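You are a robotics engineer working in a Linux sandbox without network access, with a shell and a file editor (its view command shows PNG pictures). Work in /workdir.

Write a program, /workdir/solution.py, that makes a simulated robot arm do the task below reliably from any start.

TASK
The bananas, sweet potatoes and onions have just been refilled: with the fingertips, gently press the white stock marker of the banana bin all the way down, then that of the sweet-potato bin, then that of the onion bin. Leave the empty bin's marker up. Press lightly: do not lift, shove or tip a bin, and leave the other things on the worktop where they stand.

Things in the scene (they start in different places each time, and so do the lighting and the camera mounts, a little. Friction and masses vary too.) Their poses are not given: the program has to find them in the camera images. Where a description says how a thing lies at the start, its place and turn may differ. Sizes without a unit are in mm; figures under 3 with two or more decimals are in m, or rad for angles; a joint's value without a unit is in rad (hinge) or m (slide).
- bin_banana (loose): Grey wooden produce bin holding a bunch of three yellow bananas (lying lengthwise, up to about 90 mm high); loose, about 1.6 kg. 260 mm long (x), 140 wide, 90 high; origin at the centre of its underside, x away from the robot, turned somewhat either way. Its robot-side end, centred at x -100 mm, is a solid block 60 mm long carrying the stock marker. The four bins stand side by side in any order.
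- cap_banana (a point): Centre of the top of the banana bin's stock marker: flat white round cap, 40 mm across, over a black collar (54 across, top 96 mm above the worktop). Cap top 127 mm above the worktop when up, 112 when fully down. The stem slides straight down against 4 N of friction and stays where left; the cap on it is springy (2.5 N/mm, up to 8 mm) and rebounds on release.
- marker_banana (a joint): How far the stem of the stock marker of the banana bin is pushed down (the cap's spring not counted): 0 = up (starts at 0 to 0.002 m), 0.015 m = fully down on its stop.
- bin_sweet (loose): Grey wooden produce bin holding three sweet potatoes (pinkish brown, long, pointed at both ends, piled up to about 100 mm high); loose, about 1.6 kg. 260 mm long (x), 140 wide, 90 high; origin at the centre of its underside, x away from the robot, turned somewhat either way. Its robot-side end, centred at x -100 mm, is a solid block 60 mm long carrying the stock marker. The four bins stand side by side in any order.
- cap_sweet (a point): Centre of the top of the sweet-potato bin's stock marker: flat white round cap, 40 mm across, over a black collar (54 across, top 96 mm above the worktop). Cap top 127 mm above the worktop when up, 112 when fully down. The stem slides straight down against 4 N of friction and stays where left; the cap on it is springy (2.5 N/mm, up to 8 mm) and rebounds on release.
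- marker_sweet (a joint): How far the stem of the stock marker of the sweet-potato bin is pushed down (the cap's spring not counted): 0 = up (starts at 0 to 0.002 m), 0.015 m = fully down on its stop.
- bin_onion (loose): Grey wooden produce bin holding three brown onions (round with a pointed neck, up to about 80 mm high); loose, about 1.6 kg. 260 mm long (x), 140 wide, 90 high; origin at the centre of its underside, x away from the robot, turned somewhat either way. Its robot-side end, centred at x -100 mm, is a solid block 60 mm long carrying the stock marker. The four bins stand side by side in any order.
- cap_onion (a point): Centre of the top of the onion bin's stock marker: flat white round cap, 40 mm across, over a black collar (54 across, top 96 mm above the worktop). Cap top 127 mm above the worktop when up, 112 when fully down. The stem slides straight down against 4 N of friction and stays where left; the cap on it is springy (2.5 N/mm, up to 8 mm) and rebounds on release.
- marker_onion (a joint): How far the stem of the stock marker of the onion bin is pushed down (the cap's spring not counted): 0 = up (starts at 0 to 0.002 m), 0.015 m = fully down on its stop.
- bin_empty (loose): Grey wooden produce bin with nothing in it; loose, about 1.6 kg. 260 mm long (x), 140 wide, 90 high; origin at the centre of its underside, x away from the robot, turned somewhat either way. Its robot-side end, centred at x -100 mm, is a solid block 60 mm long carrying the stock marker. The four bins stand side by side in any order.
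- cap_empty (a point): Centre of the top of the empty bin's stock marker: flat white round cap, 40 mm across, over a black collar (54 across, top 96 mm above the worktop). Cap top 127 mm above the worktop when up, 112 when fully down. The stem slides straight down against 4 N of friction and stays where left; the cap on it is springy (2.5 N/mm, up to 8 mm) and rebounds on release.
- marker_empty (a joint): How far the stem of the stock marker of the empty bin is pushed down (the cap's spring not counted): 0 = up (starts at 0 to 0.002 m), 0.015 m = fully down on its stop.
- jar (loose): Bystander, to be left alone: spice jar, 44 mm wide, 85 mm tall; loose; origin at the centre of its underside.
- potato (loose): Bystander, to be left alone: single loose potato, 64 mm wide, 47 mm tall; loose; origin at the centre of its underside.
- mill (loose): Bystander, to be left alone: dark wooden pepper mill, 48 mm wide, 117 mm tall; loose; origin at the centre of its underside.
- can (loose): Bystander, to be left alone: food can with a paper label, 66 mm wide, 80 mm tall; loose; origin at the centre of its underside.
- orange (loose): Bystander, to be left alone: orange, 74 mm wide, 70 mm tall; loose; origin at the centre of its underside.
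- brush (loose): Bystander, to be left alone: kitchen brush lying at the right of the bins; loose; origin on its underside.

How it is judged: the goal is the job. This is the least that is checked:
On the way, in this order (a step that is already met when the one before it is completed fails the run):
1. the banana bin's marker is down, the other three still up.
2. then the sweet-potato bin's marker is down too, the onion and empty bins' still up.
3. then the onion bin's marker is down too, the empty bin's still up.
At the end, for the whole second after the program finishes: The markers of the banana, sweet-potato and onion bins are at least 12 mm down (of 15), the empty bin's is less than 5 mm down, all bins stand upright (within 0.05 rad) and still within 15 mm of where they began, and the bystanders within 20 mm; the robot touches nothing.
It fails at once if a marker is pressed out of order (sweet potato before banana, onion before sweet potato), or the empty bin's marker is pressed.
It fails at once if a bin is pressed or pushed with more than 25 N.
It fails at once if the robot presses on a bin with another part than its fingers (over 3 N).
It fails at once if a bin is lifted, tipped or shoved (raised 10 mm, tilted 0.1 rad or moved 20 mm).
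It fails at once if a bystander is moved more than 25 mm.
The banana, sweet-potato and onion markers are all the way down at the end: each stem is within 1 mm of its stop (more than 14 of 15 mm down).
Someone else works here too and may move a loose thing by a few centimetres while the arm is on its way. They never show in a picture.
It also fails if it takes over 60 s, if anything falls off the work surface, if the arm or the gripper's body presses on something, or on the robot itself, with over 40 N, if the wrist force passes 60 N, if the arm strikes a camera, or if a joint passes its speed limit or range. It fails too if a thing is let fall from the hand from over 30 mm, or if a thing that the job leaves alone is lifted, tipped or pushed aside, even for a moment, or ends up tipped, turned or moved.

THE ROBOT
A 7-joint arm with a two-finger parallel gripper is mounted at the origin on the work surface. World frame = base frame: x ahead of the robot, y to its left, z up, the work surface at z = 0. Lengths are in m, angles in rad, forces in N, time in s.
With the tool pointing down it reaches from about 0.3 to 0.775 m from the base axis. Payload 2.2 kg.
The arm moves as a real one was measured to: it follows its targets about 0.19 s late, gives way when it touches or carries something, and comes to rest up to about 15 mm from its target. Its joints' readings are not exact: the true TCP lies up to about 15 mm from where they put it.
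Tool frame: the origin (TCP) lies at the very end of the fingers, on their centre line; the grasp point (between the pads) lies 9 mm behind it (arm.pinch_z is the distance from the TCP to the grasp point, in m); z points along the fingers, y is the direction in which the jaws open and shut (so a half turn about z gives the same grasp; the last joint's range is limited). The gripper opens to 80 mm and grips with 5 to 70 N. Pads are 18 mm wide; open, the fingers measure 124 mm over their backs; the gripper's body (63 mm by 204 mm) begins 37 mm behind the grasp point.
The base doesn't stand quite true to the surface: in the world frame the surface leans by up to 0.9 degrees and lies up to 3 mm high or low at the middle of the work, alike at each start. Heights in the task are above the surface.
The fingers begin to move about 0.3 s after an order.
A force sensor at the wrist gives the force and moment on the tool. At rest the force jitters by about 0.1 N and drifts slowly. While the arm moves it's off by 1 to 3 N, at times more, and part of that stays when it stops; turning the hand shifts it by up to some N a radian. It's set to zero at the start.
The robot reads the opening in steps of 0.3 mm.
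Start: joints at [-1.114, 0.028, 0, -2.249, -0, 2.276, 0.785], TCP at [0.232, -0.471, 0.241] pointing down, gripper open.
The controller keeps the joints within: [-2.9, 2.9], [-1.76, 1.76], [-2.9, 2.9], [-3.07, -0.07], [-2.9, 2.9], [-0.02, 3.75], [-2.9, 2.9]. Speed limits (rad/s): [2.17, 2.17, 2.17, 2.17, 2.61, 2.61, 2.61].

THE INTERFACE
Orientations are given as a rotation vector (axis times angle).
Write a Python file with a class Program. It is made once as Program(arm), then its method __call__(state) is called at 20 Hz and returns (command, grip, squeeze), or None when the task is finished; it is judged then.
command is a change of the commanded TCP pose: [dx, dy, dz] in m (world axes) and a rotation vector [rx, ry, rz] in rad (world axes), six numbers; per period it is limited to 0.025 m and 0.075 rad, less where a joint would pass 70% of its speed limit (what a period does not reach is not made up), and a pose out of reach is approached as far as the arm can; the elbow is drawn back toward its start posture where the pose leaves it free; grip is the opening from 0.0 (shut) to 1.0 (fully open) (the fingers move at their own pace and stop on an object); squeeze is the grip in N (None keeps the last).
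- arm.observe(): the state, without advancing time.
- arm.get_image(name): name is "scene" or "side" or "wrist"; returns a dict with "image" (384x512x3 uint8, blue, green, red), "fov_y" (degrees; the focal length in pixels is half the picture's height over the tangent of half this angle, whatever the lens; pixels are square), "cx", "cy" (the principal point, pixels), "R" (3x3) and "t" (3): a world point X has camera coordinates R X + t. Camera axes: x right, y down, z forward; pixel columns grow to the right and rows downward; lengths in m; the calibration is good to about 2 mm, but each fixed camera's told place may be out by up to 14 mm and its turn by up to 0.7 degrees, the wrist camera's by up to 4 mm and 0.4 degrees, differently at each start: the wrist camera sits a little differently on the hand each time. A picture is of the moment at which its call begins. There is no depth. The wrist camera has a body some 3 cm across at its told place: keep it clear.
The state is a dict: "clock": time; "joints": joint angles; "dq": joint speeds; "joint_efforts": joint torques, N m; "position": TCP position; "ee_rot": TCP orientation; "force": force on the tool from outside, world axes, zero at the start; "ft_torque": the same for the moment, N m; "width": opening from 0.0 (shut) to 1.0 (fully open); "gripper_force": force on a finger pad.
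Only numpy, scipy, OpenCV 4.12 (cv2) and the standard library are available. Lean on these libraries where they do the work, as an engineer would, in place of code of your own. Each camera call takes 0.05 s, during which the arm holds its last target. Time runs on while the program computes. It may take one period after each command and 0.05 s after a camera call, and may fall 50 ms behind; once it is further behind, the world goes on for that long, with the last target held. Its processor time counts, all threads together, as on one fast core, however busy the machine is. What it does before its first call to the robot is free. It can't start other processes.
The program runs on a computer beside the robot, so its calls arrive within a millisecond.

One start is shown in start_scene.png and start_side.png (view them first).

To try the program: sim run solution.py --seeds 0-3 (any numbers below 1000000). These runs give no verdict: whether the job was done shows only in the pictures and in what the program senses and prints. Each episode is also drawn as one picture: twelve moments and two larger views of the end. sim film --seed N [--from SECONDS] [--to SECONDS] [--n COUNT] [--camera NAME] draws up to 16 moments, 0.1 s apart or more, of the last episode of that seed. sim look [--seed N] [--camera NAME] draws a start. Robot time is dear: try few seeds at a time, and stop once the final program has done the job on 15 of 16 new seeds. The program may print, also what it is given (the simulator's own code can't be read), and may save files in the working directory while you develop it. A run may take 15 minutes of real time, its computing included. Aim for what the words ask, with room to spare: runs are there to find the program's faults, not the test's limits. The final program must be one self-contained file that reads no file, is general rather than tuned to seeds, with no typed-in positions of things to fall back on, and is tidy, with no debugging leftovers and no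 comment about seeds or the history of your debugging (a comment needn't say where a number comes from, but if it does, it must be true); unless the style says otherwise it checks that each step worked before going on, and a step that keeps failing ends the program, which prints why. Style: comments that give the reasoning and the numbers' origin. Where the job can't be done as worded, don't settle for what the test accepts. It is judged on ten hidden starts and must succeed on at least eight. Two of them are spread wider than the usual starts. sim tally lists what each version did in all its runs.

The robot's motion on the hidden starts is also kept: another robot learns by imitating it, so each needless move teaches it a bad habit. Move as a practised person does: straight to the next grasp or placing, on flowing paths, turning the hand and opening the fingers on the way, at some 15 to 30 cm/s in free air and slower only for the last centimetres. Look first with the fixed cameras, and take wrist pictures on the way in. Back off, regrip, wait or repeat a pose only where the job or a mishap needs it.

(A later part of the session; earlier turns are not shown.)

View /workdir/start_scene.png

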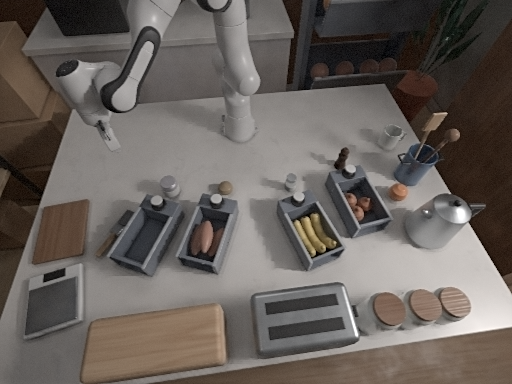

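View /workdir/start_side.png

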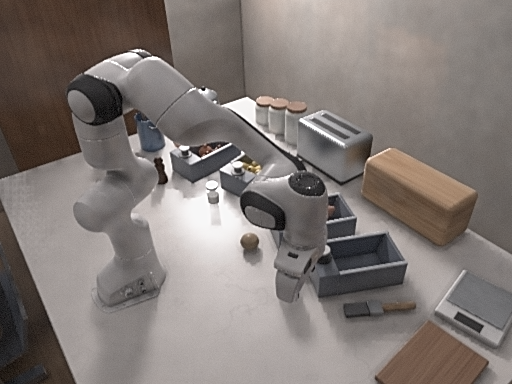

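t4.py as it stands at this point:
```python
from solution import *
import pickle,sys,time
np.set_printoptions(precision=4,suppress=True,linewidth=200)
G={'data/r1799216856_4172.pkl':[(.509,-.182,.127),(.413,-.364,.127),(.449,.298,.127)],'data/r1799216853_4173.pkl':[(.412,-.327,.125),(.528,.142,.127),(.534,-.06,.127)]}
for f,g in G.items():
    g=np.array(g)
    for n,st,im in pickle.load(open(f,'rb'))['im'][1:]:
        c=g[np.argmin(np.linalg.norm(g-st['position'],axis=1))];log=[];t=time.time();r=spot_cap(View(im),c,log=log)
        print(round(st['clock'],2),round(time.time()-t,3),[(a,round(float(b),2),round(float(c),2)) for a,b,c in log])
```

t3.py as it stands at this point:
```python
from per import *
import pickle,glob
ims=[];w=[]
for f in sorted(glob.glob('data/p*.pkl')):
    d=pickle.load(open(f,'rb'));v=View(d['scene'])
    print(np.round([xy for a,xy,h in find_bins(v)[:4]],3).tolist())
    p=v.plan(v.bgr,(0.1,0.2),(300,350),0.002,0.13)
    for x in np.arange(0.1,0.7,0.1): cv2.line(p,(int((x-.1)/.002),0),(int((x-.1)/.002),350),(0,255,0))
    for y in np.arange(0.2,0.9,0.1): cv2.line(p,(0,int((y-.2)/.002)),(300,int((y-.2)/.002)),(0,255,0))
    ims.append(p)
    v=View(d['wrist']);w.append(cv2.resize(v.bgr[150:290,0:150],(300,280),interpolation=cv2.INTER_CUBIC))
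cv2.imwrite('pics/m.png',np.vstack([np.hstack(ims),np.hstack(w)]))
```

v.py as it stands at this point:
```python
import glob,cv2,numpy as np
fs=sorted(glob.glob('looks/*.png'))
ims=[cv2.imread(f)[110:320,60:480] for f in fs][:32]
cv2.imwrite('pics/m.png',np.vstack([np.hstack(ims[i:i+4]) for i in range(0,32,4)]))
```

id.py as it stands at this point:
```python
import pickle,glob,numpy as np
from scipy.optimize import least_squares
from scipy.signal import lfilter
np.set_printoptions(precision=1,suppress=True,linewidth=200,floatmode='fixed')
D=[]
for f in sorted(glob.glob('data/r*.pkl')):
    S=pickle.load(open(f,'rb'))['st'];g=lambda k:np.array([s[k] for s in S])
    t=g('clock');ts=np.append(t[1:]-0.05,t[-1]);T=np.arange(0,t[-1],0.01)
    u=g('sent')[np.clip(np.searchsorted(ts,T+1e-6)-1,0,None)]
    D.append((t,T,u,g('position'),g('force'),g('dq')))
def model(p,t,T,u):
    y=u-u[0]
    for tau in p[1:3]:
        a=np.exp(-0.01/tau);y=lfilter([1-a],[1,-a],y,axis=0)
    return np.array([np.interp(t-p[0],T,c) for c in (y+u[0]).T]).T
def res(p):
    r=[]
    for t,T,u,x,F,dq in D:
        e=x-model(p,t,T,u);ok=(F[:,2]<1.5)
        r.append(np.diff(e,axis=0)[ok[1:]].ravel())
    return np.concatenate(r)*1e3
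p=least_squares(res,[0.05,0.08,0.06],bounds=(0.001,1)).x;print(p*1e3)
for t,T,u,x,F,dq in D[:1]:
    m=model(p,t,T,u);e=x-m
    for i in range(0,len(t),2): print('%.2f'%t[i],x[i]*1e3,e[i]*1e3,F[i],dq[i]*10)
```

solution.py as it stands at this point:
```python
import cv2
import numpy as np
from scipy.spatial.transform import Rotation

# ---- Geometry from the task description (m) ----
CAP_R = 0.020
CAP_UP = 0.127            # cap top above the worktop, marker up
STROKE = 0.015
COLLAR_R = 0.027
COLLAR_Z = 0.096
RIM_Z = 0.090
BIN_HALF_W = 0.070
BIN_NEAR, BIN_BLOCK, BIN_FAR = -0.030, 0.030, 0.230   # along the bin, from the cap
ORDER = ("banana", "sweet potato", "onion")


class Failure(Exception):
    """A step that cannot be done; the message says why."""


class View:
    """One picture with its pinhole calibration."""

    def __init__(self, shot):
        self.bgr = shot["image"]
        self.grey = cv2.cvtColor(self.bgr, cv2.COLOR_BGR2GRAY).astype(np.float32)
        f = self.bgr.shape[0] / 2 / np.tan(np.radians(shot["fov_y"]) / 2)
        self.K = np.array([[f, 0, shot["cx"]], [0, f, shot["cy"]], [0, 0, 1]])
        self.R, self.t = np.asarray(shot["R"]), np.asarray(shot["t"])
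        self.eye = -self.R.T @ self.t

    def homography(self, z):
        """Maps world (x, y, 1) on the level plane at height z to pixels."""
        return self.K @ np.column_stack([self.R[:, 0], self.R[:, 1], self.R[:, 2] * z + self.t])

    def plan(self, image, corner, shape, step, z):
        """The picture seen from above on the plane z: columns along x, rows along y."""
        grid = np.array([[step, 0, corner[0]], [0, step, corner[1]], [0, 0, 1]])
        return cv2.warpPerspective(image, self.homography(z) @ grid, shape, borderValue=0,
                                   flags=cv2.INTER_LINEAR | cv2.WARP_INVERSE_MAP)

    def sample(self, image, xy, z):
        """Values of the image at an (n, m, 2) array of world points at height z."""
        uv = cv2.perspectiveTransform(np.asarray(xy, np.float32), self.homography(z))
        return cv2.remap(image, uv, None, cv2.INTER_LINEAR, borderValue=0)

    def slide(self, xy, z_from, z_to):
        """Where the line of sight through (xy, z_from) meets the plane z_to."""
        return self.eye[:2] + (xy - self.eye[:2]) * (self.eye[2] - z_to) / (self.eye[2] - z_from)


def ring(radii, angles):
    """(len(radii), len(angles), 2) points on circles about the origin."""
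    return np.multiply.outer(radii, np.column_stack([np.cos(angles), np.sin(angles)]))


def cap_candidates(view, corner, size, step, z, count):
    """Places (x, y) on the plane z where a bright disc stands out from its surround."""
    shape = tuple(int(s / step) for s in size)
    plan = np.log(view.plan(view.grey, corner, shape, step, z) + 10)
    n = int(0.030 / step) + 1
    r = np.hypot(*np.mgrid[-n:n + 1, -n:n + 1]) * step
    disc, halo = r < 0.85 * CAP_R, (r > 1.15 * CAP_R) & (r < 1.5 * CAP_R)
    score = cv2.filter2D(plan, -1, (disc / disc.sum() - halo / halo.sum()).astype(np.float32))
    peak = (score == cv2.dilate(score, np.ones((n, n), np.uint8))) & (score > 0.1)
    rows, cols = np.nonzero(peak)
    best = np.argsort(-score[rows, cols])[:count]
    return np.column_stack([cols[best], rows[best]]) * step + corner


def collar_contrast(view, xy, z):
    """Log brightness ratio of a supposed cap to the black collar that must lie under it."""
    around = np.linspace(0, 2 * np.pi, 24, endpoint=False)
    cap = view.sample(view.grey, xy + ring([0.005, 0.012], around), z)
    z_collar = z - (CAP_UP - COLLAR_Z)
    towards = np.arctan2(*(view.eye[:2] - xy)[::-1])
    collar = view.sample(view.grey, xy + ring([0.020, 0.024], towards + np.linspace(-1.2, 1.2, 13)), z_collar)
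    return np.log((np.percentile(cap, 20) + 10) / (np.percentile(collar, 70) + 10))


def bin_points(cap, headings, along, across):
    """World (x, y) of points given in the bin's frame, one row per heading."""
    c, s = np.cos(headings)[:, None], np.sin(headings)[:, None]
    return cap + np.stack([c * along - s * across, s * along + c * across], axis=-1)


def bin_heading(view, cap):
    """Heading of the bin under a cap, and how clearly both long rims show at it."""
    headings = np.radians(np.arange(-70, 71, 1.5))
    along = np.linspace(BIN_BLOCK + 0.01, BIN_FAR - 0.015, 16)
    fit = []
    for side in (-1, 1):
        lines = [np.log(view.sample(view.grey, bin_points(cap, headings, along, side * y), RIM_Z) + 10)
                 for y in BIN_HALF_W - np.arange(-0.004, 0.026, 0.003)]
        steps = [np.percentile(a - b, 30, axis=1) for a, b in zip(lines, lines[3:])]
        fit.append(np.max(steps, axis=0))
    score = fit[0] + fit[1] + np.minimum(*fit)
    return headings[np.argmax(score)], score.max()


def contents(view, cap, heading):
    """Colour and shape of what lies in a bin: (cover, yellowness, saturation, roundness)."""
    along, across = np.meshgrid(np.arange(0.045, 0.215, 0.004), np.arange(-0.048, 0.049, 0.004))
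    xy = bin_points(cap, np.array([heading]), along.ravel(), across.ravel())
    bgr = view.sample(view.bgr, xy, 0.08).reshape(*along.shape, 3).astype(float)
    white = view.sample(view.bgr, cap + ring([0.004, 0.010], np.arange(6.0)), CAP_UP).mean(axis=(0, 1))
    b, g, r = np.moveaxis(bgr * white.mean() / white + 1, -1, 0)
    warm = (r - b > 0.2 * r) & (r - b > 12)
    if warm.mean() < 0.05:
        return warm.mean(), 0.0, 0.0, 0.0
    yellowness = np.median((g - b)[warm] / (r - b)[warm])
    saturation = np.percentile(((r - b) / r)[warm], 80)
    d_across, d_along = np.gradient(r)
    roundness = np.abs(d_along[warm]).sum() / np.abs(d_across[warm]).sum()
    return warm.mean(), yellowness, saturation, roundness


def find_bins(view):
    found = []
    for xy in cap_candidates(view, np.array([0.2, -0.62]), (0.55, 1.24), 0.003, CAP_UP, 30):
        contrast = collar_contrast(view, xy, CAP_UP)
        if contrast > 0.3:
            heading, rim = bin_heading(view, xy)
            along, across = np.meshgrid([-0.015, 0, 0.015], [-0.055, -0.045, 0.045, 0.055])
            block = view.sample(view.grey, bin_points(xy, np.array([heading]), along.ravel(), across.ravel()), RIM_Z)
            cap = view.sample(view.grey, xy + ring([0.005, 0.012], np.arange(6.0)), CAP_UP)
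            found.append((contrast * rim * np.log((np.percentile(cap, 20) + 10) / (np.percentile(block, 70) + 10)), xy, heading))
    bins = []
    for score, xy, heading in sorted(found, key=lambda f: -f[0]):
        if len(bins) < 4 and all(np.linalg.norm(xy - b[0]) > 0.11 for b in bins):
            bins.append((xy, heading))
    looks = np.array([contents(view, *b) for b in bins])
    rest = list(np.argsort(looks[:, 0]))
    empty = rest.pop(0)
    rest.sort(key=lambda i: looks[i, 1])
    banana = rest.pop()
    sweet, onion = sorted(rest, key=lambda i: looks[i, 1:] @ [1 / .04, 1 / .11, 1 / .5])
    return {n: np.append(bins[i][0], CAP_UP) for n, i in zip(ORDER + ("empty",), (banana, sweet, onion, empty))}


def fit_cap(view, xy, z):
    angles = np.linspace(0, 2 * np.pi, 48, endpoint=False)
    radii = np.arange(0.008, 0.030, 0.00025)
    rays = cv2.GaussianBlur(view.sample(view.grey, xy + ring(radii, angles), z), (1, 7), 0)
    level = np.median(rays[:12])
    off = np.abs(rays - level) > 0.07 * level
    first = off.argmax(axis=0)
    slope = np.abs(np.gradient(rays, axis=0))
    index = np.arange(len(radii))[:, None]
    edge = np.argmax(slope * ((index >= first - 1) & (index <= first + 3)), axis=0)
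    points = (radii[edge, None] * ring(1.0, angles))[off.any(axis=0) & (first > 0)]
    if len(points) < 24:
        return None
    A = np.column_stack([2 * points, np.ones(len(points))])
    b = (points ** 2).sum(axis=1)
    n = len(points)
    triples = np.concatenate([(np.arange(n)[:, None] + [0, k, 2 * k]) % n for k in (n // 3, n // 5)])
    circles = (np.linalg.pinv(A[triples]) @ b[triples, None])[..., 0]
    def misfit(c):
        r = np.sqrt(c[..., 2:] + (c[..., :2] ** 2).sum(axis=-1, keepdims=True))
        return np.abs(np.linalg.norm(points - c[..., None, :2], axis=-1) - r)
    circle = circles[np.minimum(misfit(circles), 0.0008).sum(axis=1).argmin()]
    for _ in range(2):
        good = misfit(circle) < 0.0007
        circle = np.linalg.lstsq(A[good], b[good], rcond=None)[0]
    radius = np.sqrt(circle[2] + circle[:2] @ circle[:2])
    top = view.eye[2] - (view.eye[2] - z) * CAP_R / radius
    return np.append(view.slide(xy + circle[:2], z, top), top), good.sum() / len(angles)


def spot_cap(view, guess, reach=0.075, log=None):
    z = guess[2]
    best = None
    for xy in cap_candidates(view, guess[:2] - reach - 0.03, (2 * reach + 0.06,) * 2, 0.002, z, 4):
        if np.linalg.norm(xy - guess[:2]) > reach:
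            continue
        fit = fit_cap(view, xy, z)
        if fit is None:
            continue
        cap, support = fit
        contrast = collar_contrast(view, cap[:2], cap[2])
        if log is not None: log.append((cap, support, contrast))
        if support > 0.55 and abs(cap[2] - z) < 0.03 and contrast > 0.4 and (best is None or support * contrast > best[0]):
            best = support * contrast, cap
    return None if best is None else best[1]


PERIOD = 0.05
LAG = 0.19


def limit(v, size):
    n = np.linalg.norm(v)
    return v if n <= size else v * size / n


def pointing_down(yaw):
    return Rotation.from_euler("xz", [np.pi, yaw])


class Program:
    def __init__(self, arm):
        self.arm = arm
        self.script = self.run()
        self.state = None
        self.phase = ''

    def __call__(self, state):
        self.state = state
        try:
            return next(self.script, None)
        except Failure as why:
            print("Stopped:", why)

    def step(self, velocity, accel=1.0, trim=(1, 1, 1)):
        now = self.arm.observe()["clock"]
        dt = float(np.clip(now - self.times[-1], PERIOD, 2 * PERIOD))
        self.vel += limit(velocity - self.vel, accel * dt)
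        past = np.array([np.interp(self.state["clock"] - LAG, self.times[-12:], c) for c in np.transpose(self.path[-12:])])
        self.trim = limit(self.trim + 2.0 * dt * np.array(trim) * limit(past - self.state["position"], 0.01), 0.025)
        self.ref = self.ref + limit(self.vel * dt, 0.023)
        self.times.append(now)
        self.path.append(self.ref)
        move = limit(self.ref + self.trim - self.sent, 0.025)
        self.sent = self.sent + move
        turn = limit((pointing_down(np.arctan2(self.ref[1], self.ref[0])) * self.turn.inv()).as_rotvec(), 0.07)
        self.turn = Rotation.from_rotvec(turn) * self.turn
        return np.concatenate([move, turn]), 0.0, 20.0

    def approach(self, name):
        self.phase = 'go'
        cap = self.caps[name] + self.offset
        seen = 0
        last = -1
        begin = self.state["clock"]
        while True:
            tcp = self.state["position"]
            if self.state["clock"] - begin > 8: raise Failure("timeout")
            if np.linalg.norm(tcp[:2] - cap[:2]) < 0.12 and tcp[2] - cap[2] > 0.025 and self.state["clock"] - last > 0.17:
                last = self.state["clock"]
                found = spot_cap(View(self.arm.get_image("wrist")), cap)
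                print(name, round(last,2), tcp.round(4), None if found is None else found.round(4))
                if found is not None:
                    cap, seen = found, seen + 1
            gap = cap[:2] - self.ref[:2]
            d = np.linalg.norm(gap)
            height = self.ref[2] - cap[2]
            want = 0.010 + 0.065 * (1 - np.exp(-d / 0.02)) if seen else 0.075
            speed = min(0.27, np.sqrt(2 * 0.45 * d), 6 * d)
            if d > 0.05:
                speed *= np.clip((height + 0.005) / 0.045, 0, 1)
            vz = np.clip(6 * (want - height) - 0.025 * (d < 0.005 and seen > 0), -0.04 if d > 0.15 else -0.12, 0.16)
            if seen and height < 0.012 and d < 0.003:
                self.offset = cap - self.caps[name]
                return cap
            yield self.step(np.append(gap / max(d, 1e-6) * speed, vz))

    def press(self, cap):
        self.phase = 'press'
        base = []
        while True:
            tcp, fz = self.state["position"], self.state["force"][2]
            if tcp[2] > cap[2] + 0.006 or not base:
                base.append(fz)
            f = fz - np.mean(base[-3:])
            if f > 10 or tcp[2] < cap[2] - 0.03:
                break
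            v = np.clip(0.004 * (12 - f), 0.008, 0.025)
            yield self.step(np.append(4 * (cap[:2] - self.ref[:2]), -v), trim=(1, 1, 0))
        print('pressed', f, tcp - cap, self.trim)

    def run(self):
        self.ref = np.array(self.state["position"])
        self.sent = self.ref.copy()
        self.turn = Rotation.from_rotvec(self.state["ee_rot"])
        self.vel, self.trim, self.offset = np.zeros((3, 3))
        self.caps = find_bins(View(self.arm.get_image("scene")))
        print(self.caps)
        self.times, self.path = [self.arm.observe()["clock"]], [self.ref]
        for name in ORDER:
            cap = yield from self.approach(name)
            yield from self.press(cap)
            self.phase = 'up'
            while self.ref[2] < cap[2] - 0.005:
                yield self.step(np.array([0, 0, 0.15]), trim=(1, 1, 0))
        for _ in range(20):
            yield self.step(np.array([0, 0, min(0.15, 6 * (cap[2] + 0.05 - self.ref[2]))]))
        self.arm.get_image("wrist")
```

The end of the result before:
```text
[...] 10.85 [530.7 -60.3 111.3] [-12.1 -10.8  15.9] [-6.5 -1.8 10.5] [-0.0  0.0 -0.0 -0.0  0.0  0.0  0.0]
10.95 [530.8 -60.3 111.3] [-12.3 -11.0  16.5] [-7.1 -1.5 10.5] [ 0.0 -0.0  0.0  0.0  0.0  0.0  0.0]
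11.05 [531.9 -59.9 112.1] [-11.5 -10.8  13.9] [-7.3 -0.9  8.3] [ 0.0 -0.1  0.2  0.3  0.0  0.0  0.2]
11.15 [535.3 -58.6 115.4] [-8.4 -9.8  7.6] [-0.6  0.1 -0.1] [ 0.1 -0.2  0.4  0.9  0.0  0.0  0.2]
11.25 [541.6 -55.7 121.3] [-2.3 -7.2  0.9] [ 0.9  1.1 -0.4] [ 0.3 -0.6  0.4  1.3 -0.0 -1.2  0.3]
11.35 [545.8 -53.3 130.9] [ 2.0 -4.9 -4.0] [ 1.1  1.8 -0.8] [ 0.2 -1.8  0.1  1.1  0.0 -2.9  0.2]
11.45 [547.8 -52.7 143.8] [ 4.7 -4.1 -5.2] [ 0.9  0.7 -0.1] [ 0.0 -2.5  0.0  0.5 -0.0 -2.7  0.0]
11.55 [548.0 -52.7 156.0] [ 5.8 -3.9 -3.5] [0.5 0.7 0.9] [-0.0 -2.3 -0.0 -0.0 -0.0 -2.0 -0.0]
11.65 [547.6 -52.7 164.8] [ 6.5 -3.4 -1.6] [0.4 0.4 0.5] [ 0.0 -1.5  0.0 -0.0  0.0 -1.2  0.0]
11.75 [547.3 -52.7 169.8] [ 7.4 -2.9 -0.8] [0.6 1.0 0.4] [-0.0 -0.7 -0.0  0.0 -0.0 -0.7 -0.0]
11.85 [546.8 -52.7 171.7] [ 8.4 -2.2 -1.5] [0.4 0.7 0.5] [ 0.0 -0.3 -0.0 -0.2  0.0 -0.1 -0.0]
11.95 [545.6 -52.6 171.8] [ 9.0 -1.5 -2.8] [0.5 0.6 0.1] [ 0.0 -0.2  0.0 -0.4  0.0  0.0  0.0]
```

```bash
cd /workdir; cp solution.py v1.py; cat > solution.py <<'E'
"""Press the stock markers of the banana, sweet-potato and onion bins, in that order.

One scene picture finds the four bins and tells their contents apart. The hand then
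arcs from cap to cap with its fingers shut. Wrist pictures on the way in place each cap
relative to the hand, which cancels the errors of the scene camera and of the joint
readings and follows a bin that someone moves. The press itself goes by feel: it ends
when the stem stands still under twice its friction, a full stroke down.

Lengths in m, forces in N, times in s.
"""
from collections import deque, namedtuple

import cv2
import numpy as np
from scipy.spatial.transform import Rotation

ORDER = ("banana", "sweet potato", "onion")

# From the task description.
CAP_R = 0.020
CAP_UP = 0.127          # top of a raised cap
COLLAR_Z = 0.096
RIM_Z = 0.090           # top of the walls and of the block under the collar
BIN_HALF_W = 0.070
STROKE = 0.015
STEM_FRICTION = 4.0
CAP_SPRING = 2500.0     # N/m
PERIOD = 0.05

# Motion.
CRUISE = 0.27           # m/s in free air
CLIMB = 0.18            # m/s up and down
ACCEL = 1.0             # m/s^2, limit on the commanded path
BRAKE = 0.45            # m/s^2 planned; the rest of ACCEL is for late corrections
TRAVEL_HEIGHT = 0.075   # over the caps, which top all loose things; the wrist camera
                        # sees a whole cap past the fingers from about 0.04 up
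INNER_REACH = 0.33      # the arm reaches no nearer to its base than about 0.3
LAGS = np.linspace(0.15, 0.35, 5)   # logged moves trail their targets by 0.25 s, smeared

# Press. The arm yields about 2 mm per N, so the 10 mm of command under way at this speed
# add some 5 N when the stem lands: far from the 25 N that a bin may take.
PRESS_SPEED = 0.04
PRESS_FROM = 0.012      # height over the cap at which that speed begins
TOUCH_FORCE = 2.5       # over the sensor's wander at this speed (about 1 N), under the friction
STOP_FORCE = 2 * STEM_FRICTION + 0.5
MAX_FORCE = 16.0
ATTEMPTS = 3

Bin = namedtuple("Bin", "cap heading")   # centre of the cap's top; direction of the long axis


class Failure(Exception):
    """A step that cannot be done; the message says why."""


# ---------------------------------------------------------------- seeing

class View:
    """One picture with its pinhole calibration."""

    def __init__(self, shot):
        self.bgr = shot["image"]
        self.grey = cv2.cvtColor(self.bgr, cv2.COLOR_BGR2GRAY).astype(np.float32)
        f = self.bgr.shape[0] / 2 / np.tan(np.radians(shot["fov_y"]) / 2)
        self.K = np.array([[f, 0, shot["cx"]], [0, f, shot["cy"]], [0, 0, 1]])
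        self.R, self.t = np.asarray(shot["R"]), np.asarray(shot["t"])
        self.eye = -self.R.T @ self.t

    def homography(self, z):
        """Maps world (x, y, 1) on the level plane at height z to pixels."""
        return self.K @ np.column_stack([self.R[:, 0], self.R[:, 1], self.R[:, 2] * z + self.t])

    def plan(self, image, corner, size, step, z):
        """A rectangle of the plane z as seen from above: columns along x, rows along y."""
        grid = np.array([[step, 0, corner[0]], [0, step, corner[1]], [0, 0, 1]])
        return cv2.warpPerspective(image, self.homography(z) @ grid, [int(s / step) for s in size],
                                   flags=cv2.INTER_LINEAR | cv2.WARP_INVERSE_MAP,
                                   borderMode=cv2.BORDER_REPLICATE)

    def sample(self, image, xy, z):
        """The image's values at an (n, m, 2) array of world points at height z."""
        uv = cv2.perspectiveTransform(np.asarray(xy, np.float32), self.homography(z))
        return cv2.remap(image, uv, None, cv2.INTER_LINEAR, borderMode=cv2.BORDER_REPLICATE)


def rings(radii, angles):
    """Points on circles about the origin, one row per radius."""
    return np.multiply.outer(radii, np.column_stack([np.cos(angles), np.sin(angles)]))


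def bin_grid(cap, heading, along, across):
    """World (x, y) of a grid in a bin's frame, measured from its cap: one row per `across`."""
    along, across = np.meshgrid(along, across)
    c, s = np.cos(heading), np.sin(heading)
    return cap[:2] + np.stack([c * along - s * across, s * along + c * across], axis=-1)


def log_level(value):
    """Differences of this are brightness ratios, whatever the light; 10 tames dark noise."""
    return np.log(value + 10.0)


def bright_discs(view, corner, size, step, count):
    """The `count` most cap-like spots in a rectangle at cap height, as (x, y) rows."""
    # The darkest channel is high only for white, which leaves out the bananas.
    plan = log_level(view.plan(view.bgr, corner, size, step, CAP_UP).min(axis=2).astype(np.float32))
    n = int(1.5 * CAP_R / step) + 1
    r = np.hypot(*np.mgrid[-n:n + 1, -n:n + 1]) * step / CAP_R
    disc, halo = r < 0.85, (r > 1.15) & (r < 1.5)
    score = cv2.filter2D(plan, -1, (disc / disc.sum() - halo / halo.sum()).astype(np.float32))
    rows, cols = np.nonzero((score == cv2.dilate(score, np.ones((n, n), np.uint8))) & (score > 0.1))
    best = np.argsort(-score[rows, cols])[:count]
    return np.column_stack([cols[best], rows[best]]) * step + corner


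def cap_face(view, image, cap):
    """Samples from well inside a cap's top."""
    return view.sample(image, cap[:2] + rings([0.005, 0.012], np.arange(12) * np.pi / 6), cap[2])


def collar_contrast(view, cap):
    """How much brighter a supposed cap is than its black collar, on the side that shows."""
    towards = np.arctan2(*(view.eye[:2] - cap[:2])[::-1])
    arc = cap[:2] + rings([0.020, 0.024], towards + np.linspace(-1.2, 1.2, 13))
    collar = view.sample(view.grey, arc, cap[2] - (CAP_UP - COLLAR_Z))
    face = cap_face(view, view.grey, cap)
    return log_level(np.percentile(face, 20)) - log_level(np.percentile(collar, 70))


def block_contrast(view, cap, heading):
    """How much darker, and how much bluer, than a supposed cap the block beside it is."""
    beside = bin_grid(cap, heading, [-0.012, 0, 0.012], [-0.052, -0.040, 0.040, 0.052])
    block = view.sample(view.bgr, beside, cap[2] - (CAP_UP - RIM_Z))
    b, g, r = (log_level(np.median(cap_face(view, view.bgr, cap), axis=(0, 1)))
               - log_level(np.median(block, axis=(0, 1))))
    return g, r - b


def bin_heading(view, cap):
    """The heading at which both long rims of a bin show best, and how well they do."""
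    headings = np.radians(np.arange(-70, 71, 1.5))
    along = np.linspace(0.04, 0.215, 16)                        # the open part of the bin
    across = BIN_HALF_W - np.arange(-0.004, 0.026, 0.003)       # from outside the wall inwards
    grids = [bin_grid(cap, h, along, np.concatenate([across, -across])) for h in headings]
    lines = log_level(view.sample(view.grey, np.vstack(grids), RIM_Z))
    lines = lines.reshape(len(headings), 2, len(across), len(along))
    # A lit rim drops to the shaded inside along most of its length.
    rims = np.percentile(lines[:, :, :-3] - lines[:, :, 3:], 30, axis=3).max(axis=2)
    score = rims.sum(axis=1) + rims.min(axis=1)
    return headings[score.argmax()], score.max()


def contents(view, bin_):
    """What lies in a bin: (share covered, yellowness, saturation, roundness)."""
    inside = bin_grid(*bin_, np.arange(0.045, 0.215, 0.004), np.arange(-0.048, 0.049, 0.004))
    white = cap_face(view, view.bgr, bin_.cap).mean(axis=(0, 1))    # takes out the light's tint
    b, g, r = np.moveaxis(view.sample(view.bgr, inside, RIM_Z - 0.01) * (white.mean() / white), -1, 0)
    warm = r - b > np.maximum(0.2 * r, 12)                          # the bin itself is blue-grey
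    if warm.mean() < 0.05:
        return warm.mean(), 0.0, 0.0, 0.0
    chroma = (r - b)[warm]
    d_across, d_along = np.abs(np.gradient(r))
    return (warm.mean(), np.median((g - b)[warm] / chroma), np.percentile(chroma / r[warm], 80),
            d_along[warm].sum() / d_across[warm].sum())


def survey(view):
    """The four bins in a scene picture, by name."""
    found = []
    # The search covers all that the arm can reach ahead of itself.
    for xy in bright_discs(view, (0.2, -0.62), (0.58, 1.24), 0.003, 30):
        cap = np.append(xy, CAP_UP)
        collar = collar_contrast(view, cap)
        if collar > 0.3:
            heading, rims = bin_heading(view, cap)
            found.append((collar * rims * block_contrast(view, cap, heading)[0], Bin(cap, heading)))
    bins = []
    for score, bin_ in sorted(found, key=lambda f: -f[0]):
        # Bins cannot overlap, so a weaker find this near is a glint on one already taken.
        if score > 0.05 and all(np.linalg.norm(bin_.cap - b.cap) > 0.11 for b in bins):
            bins.append(bin_)
    if len(bins) < 4:
        raise Failure(f"only {len(bins)} of the four bins show in the scene picture")

    # Measured on start pictures: produce covers over 0.3 of a bin; yellowness is about 0.7
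    # for bananas and 0.3 or less for the others; onions exceed sweet potatoes by about
    # 0.04 in yellowness, 0.11 in saturation and 0.5 in roundness. Each of those is one vote.
    looks = np.array([contents(view, b) for b in bins[:4]])
    empty, *full = np.argsort(looks[:, 0])
    *brown, banana = sorted(full, key=lambda i: looks[i, 1])
    votes = looks[:, 1:] @ (1 / np.array([0.04, 0.11, 0.5]))
    sweet, onion = sorted(brown, key=lambda i: votes[i])
    if not (looks[empty, 0] < 0.15 < looks[full, 0].min()
            and looks[brown, 1].max() < 0.5 < looks[banana, 1] and votes[onion] - votes[sweet] > 0.6):
        raise Failure("the contents of the bins cannot be told apart")
    return dict(zip(ORDER + ("empty",), (bins[i] for i in (banana, sweet, onion, empty))))


def fit_cap(view, xy):
    """Centre (x, y, z) of a 40 mm disc near xy, or None if there is no round outline.

    A level disc stays a circle when projected on the plane CAP_UP, and that circle's
    size tells how far along the line of sight the disc really is.
    """
    angles = np.arange(48) * np.pi / 24
    radii = np.arange(0.009, 0.031, 0.00025)
    rays = log_level(view.sample(view.grey, xy + rings(radii, angles), CAP_UP))
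    drop = -np.gradient(cv2.GaussianBlur(rays, (1, 7), 0), radii, axis=0)
    # The first sharp drop (6 % per mm) on each ray is the edge of the even top face;
    # later ones belong to the cap's side and to the collar.
    edges = (drop > 60) & (drop >= np.roll(drop, -1, axis=0))
    points = (radii[edges.argmax(axis=0), None] * rings(1.0, angles))[edges.any(axis=0)]
    n, needed = len(points), len(angles) // 2
    if n < needed:
        return None

    # Circles as 2 p.c + k = |p|^2. Shadows and the pale worktop spoil some rays, so start
    # from the circle through three points that most others agree with.
    A, b = np.column_stack([2 * points, np.ones(n)]), (points ** 2).sum(axis=1)

    def radius(circle):
        return np.sqrt(np.abs(circle[..., 2] + (circle[..., :2] ** 2).sum(axis=-1)))

    def on(circle):
        distance = np.linalg.norm(points - circle[..., None, :2], axis=-1)
        return np.abs(distance - radius(circle)[..., None]) < 0.0007    # about a pixel

    triples = np.vstack([(np.arange(n)[:, None] + [0, k, 2 * k]) % n for k in (n // 3, n // 5)])
    circles = (np.linalg.pinv(A[triples]) @ b[triples, None])[..., 0]
    circle = circles[on(circles).sum(axis=1).argmax()]
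    for _ in range(2):
        good = on(circle)
        if good.sum() < needed:
            return None
        circle = np.linalg.lstsq(A[good], b[good], rcond=None)[0]
    return view.eye + (np.append(xy + circle[:2], CAP_UP) - view.eye) * CAP_R / radius(circle)


def spot_cap(view, name, bins):
    """The named bin's cap in a wrist picture, or None."""
    reach = 0.09    # the scene camera's error plus a shift of a few centimetres
    expected, heading = bins[name]
    half = reach + CAP_R
    spots = bright_discs(view, expected[:2] - half, (2 * half, 2 * half), 0.002, 10)
    for xy in sorted(spots, key=lambda p: np.linalg.norm(p - expected[:2])):
        nearest = min(bins, key=lambda n: np.linalg.norm(bins[n].cap[:2] - xy))
        if nearest != name or np.linalg.norm(xy - expected[:2]) > reach:
            continue
        cap = fit_cap(view, xy)
        # The lids of the jar and the can are pale discs too, but they lie lower and
        # have neither a black collar nor the blue-grey block around them.
        if (cap is not None and abs(cap[2] - CAP_UP) < 0.03 and collar_contrast(view, cap) > 0.35
                and block_contrast(view, cap, heading)[1] > 0.05):
            return cap
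    return None


# ---------------------------------------------------------------- moving

def limit(vector, size):
    return vector * min(1.0, size / max(np.linalg.norm(vector), 1e-12))


def way_to(here, goal):
    """Unit (x, y) direction to the goal: straight, unless that passes too near the base."""
    distance = max(np.linalg.norm(goal - here), 1e-9)
    way = (goal - here) / distance
    closest = -here @ way
    if 0 < closest < distance - 0.05 and np.linalg.norm(here + closest * way) < INNER_REACH:
        side = np.sign(here[0] * goal[1] - here[1] * goal[0])
        tangent = np.pi - np.arcsin(min(1.0, INNER_REACH / np.linalg.norm(here)))
        angle = np.arctan2(here[1], here[0]) + side * tangent
        way = np.array([np.cos(angle), np.sin(angle)])
    return way


class Motion:
    """Turns wished-for velocities into a smooth path and that path into commands."""

    def __init__(self, arm, state):
        self.arm = arm
        self.ref = np.array(state["position"])      # where the path has got to
        self.sent = self.ref.copy()                 # the arm's target: ref plus trim
        self.turn = Rotation.from_rotvec(state["ee_rot"])
        self.velocity, self.trim = np.zeros(3), np.zeros(3)
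        self.history = deque([(state["clock"], *self.sent)], maxlen=12)

    def cancel_sag(self, state):
        """Leans the target against the sideways error that joint friction leaves.

        That error changes with the direction of travel, so only its latest value counts,
        and only 70 % of it, since the arm answers late.
        """
        times, *axes = np.transpose(self.history)
        due = np.array([np.interp(state["clock"] - LAGS, times, axis).mean() for axis in axes])
        error = limit((due - state["position"])[:2], 0.015)
        self.trim[:2] += 0.25 * (0.7 * error - self.trim[:2])

    def command(self, velocity):
        """The next (command, grip, squeeze); the fingers shut to make one blunt tip."""
        now = self.arm.observe()["clock"]
        dt = np.clip(now - self.history[-1][0], PERIOD, 2 * PERIOD)     # a picture costs a period
        self.velocity += limit(velocity - self.velocity, ACCEL * dt)
        self.ref = self.ref + limit(self.velocity * dt, 0.023)
        move = limit(self.ref + self.trim - self.sent, 0.025)           # the limit per period
        self.sent = self.sent + move
        self.history.append((now, *self.sent))
        # Pointing down and facing away from the base, as at the start: the wrist hardly turns.
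        down = Rotation.from_euler("xz", [np.pi, np.arctan2(self.ref[1], self.ref[0])])
        turn = limit((down * self.turn.inv()).as_rotvec(), 0.07)
        self.turn = Rotation.from_rotvec(turn) * self.turn
        return np.concatenate([move, turn]), 0.0, 20.0


# ---------------------------------------------------------------- the job

class Program:
    """The steps are generators that yield one command per period."""

    def __init__(self, arm):
        self.arm = arm
        self.state = self.motion = self.bins = None
        self.script = self.run()

    def __call__(self, state):
        self.state = state
        return next(self.script, None)

    def run(self):
        self.motion = Motion(self.arm, self.state)
        try:
            self.bins = self.look()
            for name in ORDER:
                yield from self.lower_marker(name)
            print("Done: the three markers are down.")
        except Failure as why:
            print("Stopped:", why)
        yield from self.withdraw()

    def look(self):
        for attempt in range(1, ATTEMPTS + 1):
            try:
                return survey(View(self.arm.get_image("scene")))
            except Failure:
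                if attempt == ATTEMPTS:
                    raise

    def lower_marker(self, name):
        """Presses one marker, looking afresh and trying again if it is not felt to land."""
        top = -np.inf      # the raised cap's height; a failed try may leave it part-way down
        for _ in range(ATTEMPTS):
            cap = yield from self.approach(name)
            touched, landed, force = yield from self.press(cap, top)
            top = max(top, touched)
            yield from self.release(cap)
            if landed is not None:
                print(f"{name}: pressed {1000 * (top - landed):.1f} mm, on its stop at {force:.1f} N")
                return
            print(f"{name}: the marker was not felt to reach its stop")
        raise Failure(f"the {name} marker did not go down in {ATTEMPTS} tries")

    def approach(self, name):
        """Arcs to just over the named cap, watching it on the way in; returns its place."""
        motion = self.motion
        cap, seen = self.bins[name].cap, False
        begun, last_picture = self.state["clock"], -np.inf
        while True:
            now, tcp = self.state["clock"], self.state["position"]
            if now - begun > 8.0:       # twice what the longest way takes
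                raise Failure(f"the {name} cap " + ("cannot be reached" if seen else
                                                    "does not show in the wrist pictures"))
            if np.linalg.norm(self.state["force"]) > MAX_FORCE and now - begun > 0.5:
                raise Failure(f"the hand met something on its way to the {name} bin")

            # Within these bounds the cap is in the frame and not behind the fingers.
            in_view = np.linalg.norm(tcp[:2] - cap[:2]) < 0.12 and tcp[2] - cap[2] > 0.03
            if in_view and now - last_picture > 3.5 * PERIOD:
                last_picture = now
                sighting = spot_cap(View(self.arm.get_image("wrist")), name, self.bins)
                if sighting is not None:
                    cap, seen = sighting, True

            distance = np.linalg.norm(cap[:2] - motion.ref[:2])
            height = motion.ref[2] - cap[2]
            if seen and distance < 0.003 and height < PRESS_FROM + 0.003:
                return cap
            if distance < 0.03:
                motion.cancel_sag(self.state)
            else:
                motion.trim *= 0.85

            # The path keeps to a funnel about the cap, so it comes down only as it lines
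            # up, and rises again if the cap is moved away. An unseen cap is not descended on.
            funnel = 1 - np.exp(-distance / 0.02) if seen else 1.0
            wanted = PRESS_FROM + (TRAVEL_HEIGHT - PRESS_FROM) * funnel
            climb = 6 * (wanted - height) - PRESS_SPEED * (1 - funnel) ** 4
            sink_limit = np.interp(distance, [0.05, 0.2], [0.14, 0.04])
            speed = min(CRUISE, np.sqrt(2 * BRAKE * distance), 6 * distance)
            speed *= np.clip((height + 0.005) / 0.04, 0, 1)     # up before across
            yield motion.command(np.append(speed * way_to(motion.ref[:2], cap[:2]),
                                           np.clip(climb, -sink_limit, CLIMB)))

    def press(self, cap, top):
        """Pushes down until the stem lands.

        Returns the cap's height at the first touch, its height once the stem is on its
        stop (None if that was not felt) and the last force. Heights are those that the
        cap would have with its spring relaxed.
        """
        motion = self.motion
        free = deque([self.state["force"]], maxlen=4)   # the sensor's zero, just before contact
        levels = deque(maxlen=3)
        touched = -np.inf
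        deadline = self.state["clock"] + 4.0            # a press takes about 1.2 s
        while True:
            tcp = self.state["position"]
            force = self.state["force"] - np.mean(free, axis=0)
            level = tcp[2] + max(force[2], 0) / CAP_SPRING
            levels.append(level)
            if force[2] > TOUCH_FORCE:
                touched = max(touched, level)
            elif touched == -np.inf and tcp[2] > cap[2] + 0.008:
                free.append(self.state["force"])

            # A stem that still slides gives way at its friction, 4 mm in these two periods.
            # It may start 2 mm down, and the heights are good to about 3 mm.
            standing = force[2] > STOP_FORCE and levels[0] - level < 0.0015
            if standing and max(top, touched) - level > STROKE - 0.005:
                return touched, level, force[2]
            # Beyond the stroke and the camera's error the fingers are beside the cap.
            missed = level < cap[2] - STROKE - 0.009
            if missed or np.linalg.norm(force) > MAX_FORCE or self.state["clock"] > deadline:
                return touched, None, force[2]

            if touched == -np.inf:
                motion.cancel_sag(self.state)
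                sideways = 6 * (cap[:2] - motion.ref[:2])
            else:
                # The loaded arm flexes sideways; giving way keeps that from pushing the bin.
                sideways = limit(0.003 * force[:2], 0.015)
            speed = PRESS_SPEED if force[2] < 1.6 * STEM_FRICTION else PRESS_SPEED / 2
            yield motion.command(np.append(sideways, -speed))

    def release(self, cap):
        """Starts straight up, so that the fingers leave the cap before they move across."""
        while self.motion.ref[2] < cap[2] - 0.005:
            yield self.motion.command(np.array([0, 0, CLIMB]))

    def withdraw(self):
        """Comes to rest clear of the caps."""
        motion = self.motion
        goal = max(motion.ref[2], CAP_UP + 0.05)
        while goal - motion.ref[2] > 0.003 or np.linalg.norm(motion.velocity) > 0.02:
            yield motion.command(np.array([0, 0, min(CLIMB, 6 * (goal - motion.ref[2]))]))
E
cat > t4.py <<'E'
import solution as S
from solution import *
import pickle,sys,time,glob
np.set_printoptions(precision=4,suppress=True,linewidth=200)
ds=[pickle.load(open(f,'rb')) for f in sorted(glob.glob('data/p*.pkl'))]
shots=[d['scene'] for d in ds]+[dict(ds[5]['scene'],image=cv2.imread(f)) for f in sorted(glob.glob('looks/*.png'))]
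ims=[];md=[];sc=[];T=[]
for s in shots:
    v=View(s);t=time.process_time();B=survey(v);T.append(time.process_time()-t);im=s['image'].copy()
    for n,b in B.items():
        p=cv2.perspectiveTransform(b.cap[None,None,:2],v.homography(CAP_UP))[0,0]
        cv2.circle(im,tuple(p.round().astype(int)),2,(0,0,255),-1);cv2.putText(im,n[0].upper(),(int(p[0])-6,int(p[1])-12),0,0.6,(0,255,0),2)
        sc.append((collar_contrast(v,b.cap),bin_heading(v,b.cap)[1],*block_contrast(v,*b)))
    c=[b.cap for b in B.values()];md.append(min(np.linalg.norm(a-b) for i,a in enumerate(c) for b in c[:i]))
    ims.append(im[140:320,80:440])
sc=np.array(sc);print(min(md),sc.min(0),sc[:,:3].prod(1).min(),np.mean(T))
cv2.imwrite('pics/m.png',np.vstack([np.hstack(ims[i:i+6]) for i in range(0,54,6)]))
for f in sorted(glob.glob('data/r*.pkl')):
    L=pickle.load(open(f,'rb'))['im'];B=survey(View(L[0][2]))
    for n,st,im in L[1:]:
        name=min(ORDER,key=lambda n:np.linalg.norm(B[n].cap-st['position']));t=time.process_time();v=View(im);r=spot_cap(v,name,B)
        print(round(st['clock'],2),name,round(time.process_time()-t,3),round(st['position'][2],3),r,None if r is None else np.round([collar_contrast(v,r),*block_contrast(v,r,B[name].heading)],2))
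E
python3 t4.py
```

View /workdir/pics/m.png

```text
0.17194475857088512 [0.6163 0.7091 0.321  0.0361] 0.2412992053508332 0.19109256285185178
0.85 banana 0.018 0.219 [ 0.4134 -0.3257  0.1237] [0.97 0.41 0.13]
1.05 banana 0.014 0.204 [ 0.4137 -0.3276  0.1255] [0.79 0.38 0.12]
1.25 banana 0.015 0.185 [ 0.4139 -0.3288  0.128 ] [0.78 0.35 0.12]
1.45 banana 0.015 0.159 [ 0.4146 -0.3282  0.1291] [0.75 0.33 0.12]
4.8 onion 0.015 0.201 [ 0.5375 -0.0604  0.1281] [0.89 0.37 0.13]
5.0 sweet potato 0.016 0.206 [0.528  0.143  0.1287] [0.84 0.38 0.13]
5.2 sweet potato 0.016 0.205 [0.529  0.1428 0.1297] [0.8  0.38 0.12]
5.4 sweet potato 0.016 0.193 [0.5301 0.1431 0.1314] [0.8  0.36 0.12]
5.6 sweet potato 0.02 0.166 [0.5298 0.1434 0.1308] [0.79 0.34 0.11]
8.1 sweet potato 0.015 0.187 [0.5259 0.1425 0.1113] [0.64 0.36 0.12]
8.3 onion 0.016 0.202 [ 0.5362 -0.0614  0.1285] [0.81 0.34 0.11]
8.5 onion 0.017 0.202 [ 0.5381 -0.0596  0.1321] [0.8  0.32 0.11]
8.7 onion 0.017 0.19 [ 0.5369 -0.0595  0.1303] [0.77 0.34 0.12]
8.9 onion 0.015 0.165 [ 0.537  -0.0588  0.1303] [0.77 0.34 0.13]
12.0 onion 0.016 0.172 [ 0.5412 -0.058   0.1193] [0.47 0.33 0.12]
1.4 sweet potato 0.014 0.207 [ 0.4173 -0.3675  0.1316] [1.01 0.38 0.11]
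1.6 banana 0.016 0.205 [ 0.5102 -0.182   0.1301] [1.16 0.41 0.11]
1.8 banana 0.015 0.199 [ 0.5116 -0.1823  0.1312] [1.04 0.4  0.13]
2.0 banana 0.015 0.181 [ 0.5093 -0.182   0.1275] [1.03 0.39 0.13]
2.2 banana 0.015 0.152 [ 0.5088 -0.1812  0.127 ] [1.02 0.33 0.13]
4.55 sweet potato 0.017 0.184 [ 0.4159 -0.3676  0.1312] [1.04 0.41 0.11]
4.75 sweet potato 0.016 0.198 [ 0.415  -0.3662  0.1305] [0.86 0.38 0.12]
4.95 sweet potato 0.017 0.202 [ 0.4146 -0.3649  0.1299] [0.97 0.44 0.11]
5.15 sweet potato 0.014 0.192 [ 0.4136 -0.3632  0.1276] [1.14 0.44 0.11]
5.35 sweet potato 0.014 0.167 [ 0.4136 -0.3624  0.1277] [1.13 0.39 0.11]
9.9 onion 0.014 0.208 [0.4454 0.3017 0.125 ] [1.17 0.45 0.11]
10.1 onion 0.014 0.206 [0.4486 0.2993 0.1304] [0.99 0.41 0.11]
10.3 onion 0.014 0.202 [0.4501 0.2999 0.1321] [1.09 0.43 0.11]
10.5 onion 0.015 0.187 [0.449  0.2972 0.1281] [1.16 0.47 0.12]
10.7 onion 0.014 0.159 [0.4483 0.2979 0.1291] [0.87 0.39 0.13]
13.4 onion 0.016 0.174 [0.4503 0.3004 0.1188] [0.83 0.43 0.11]
```

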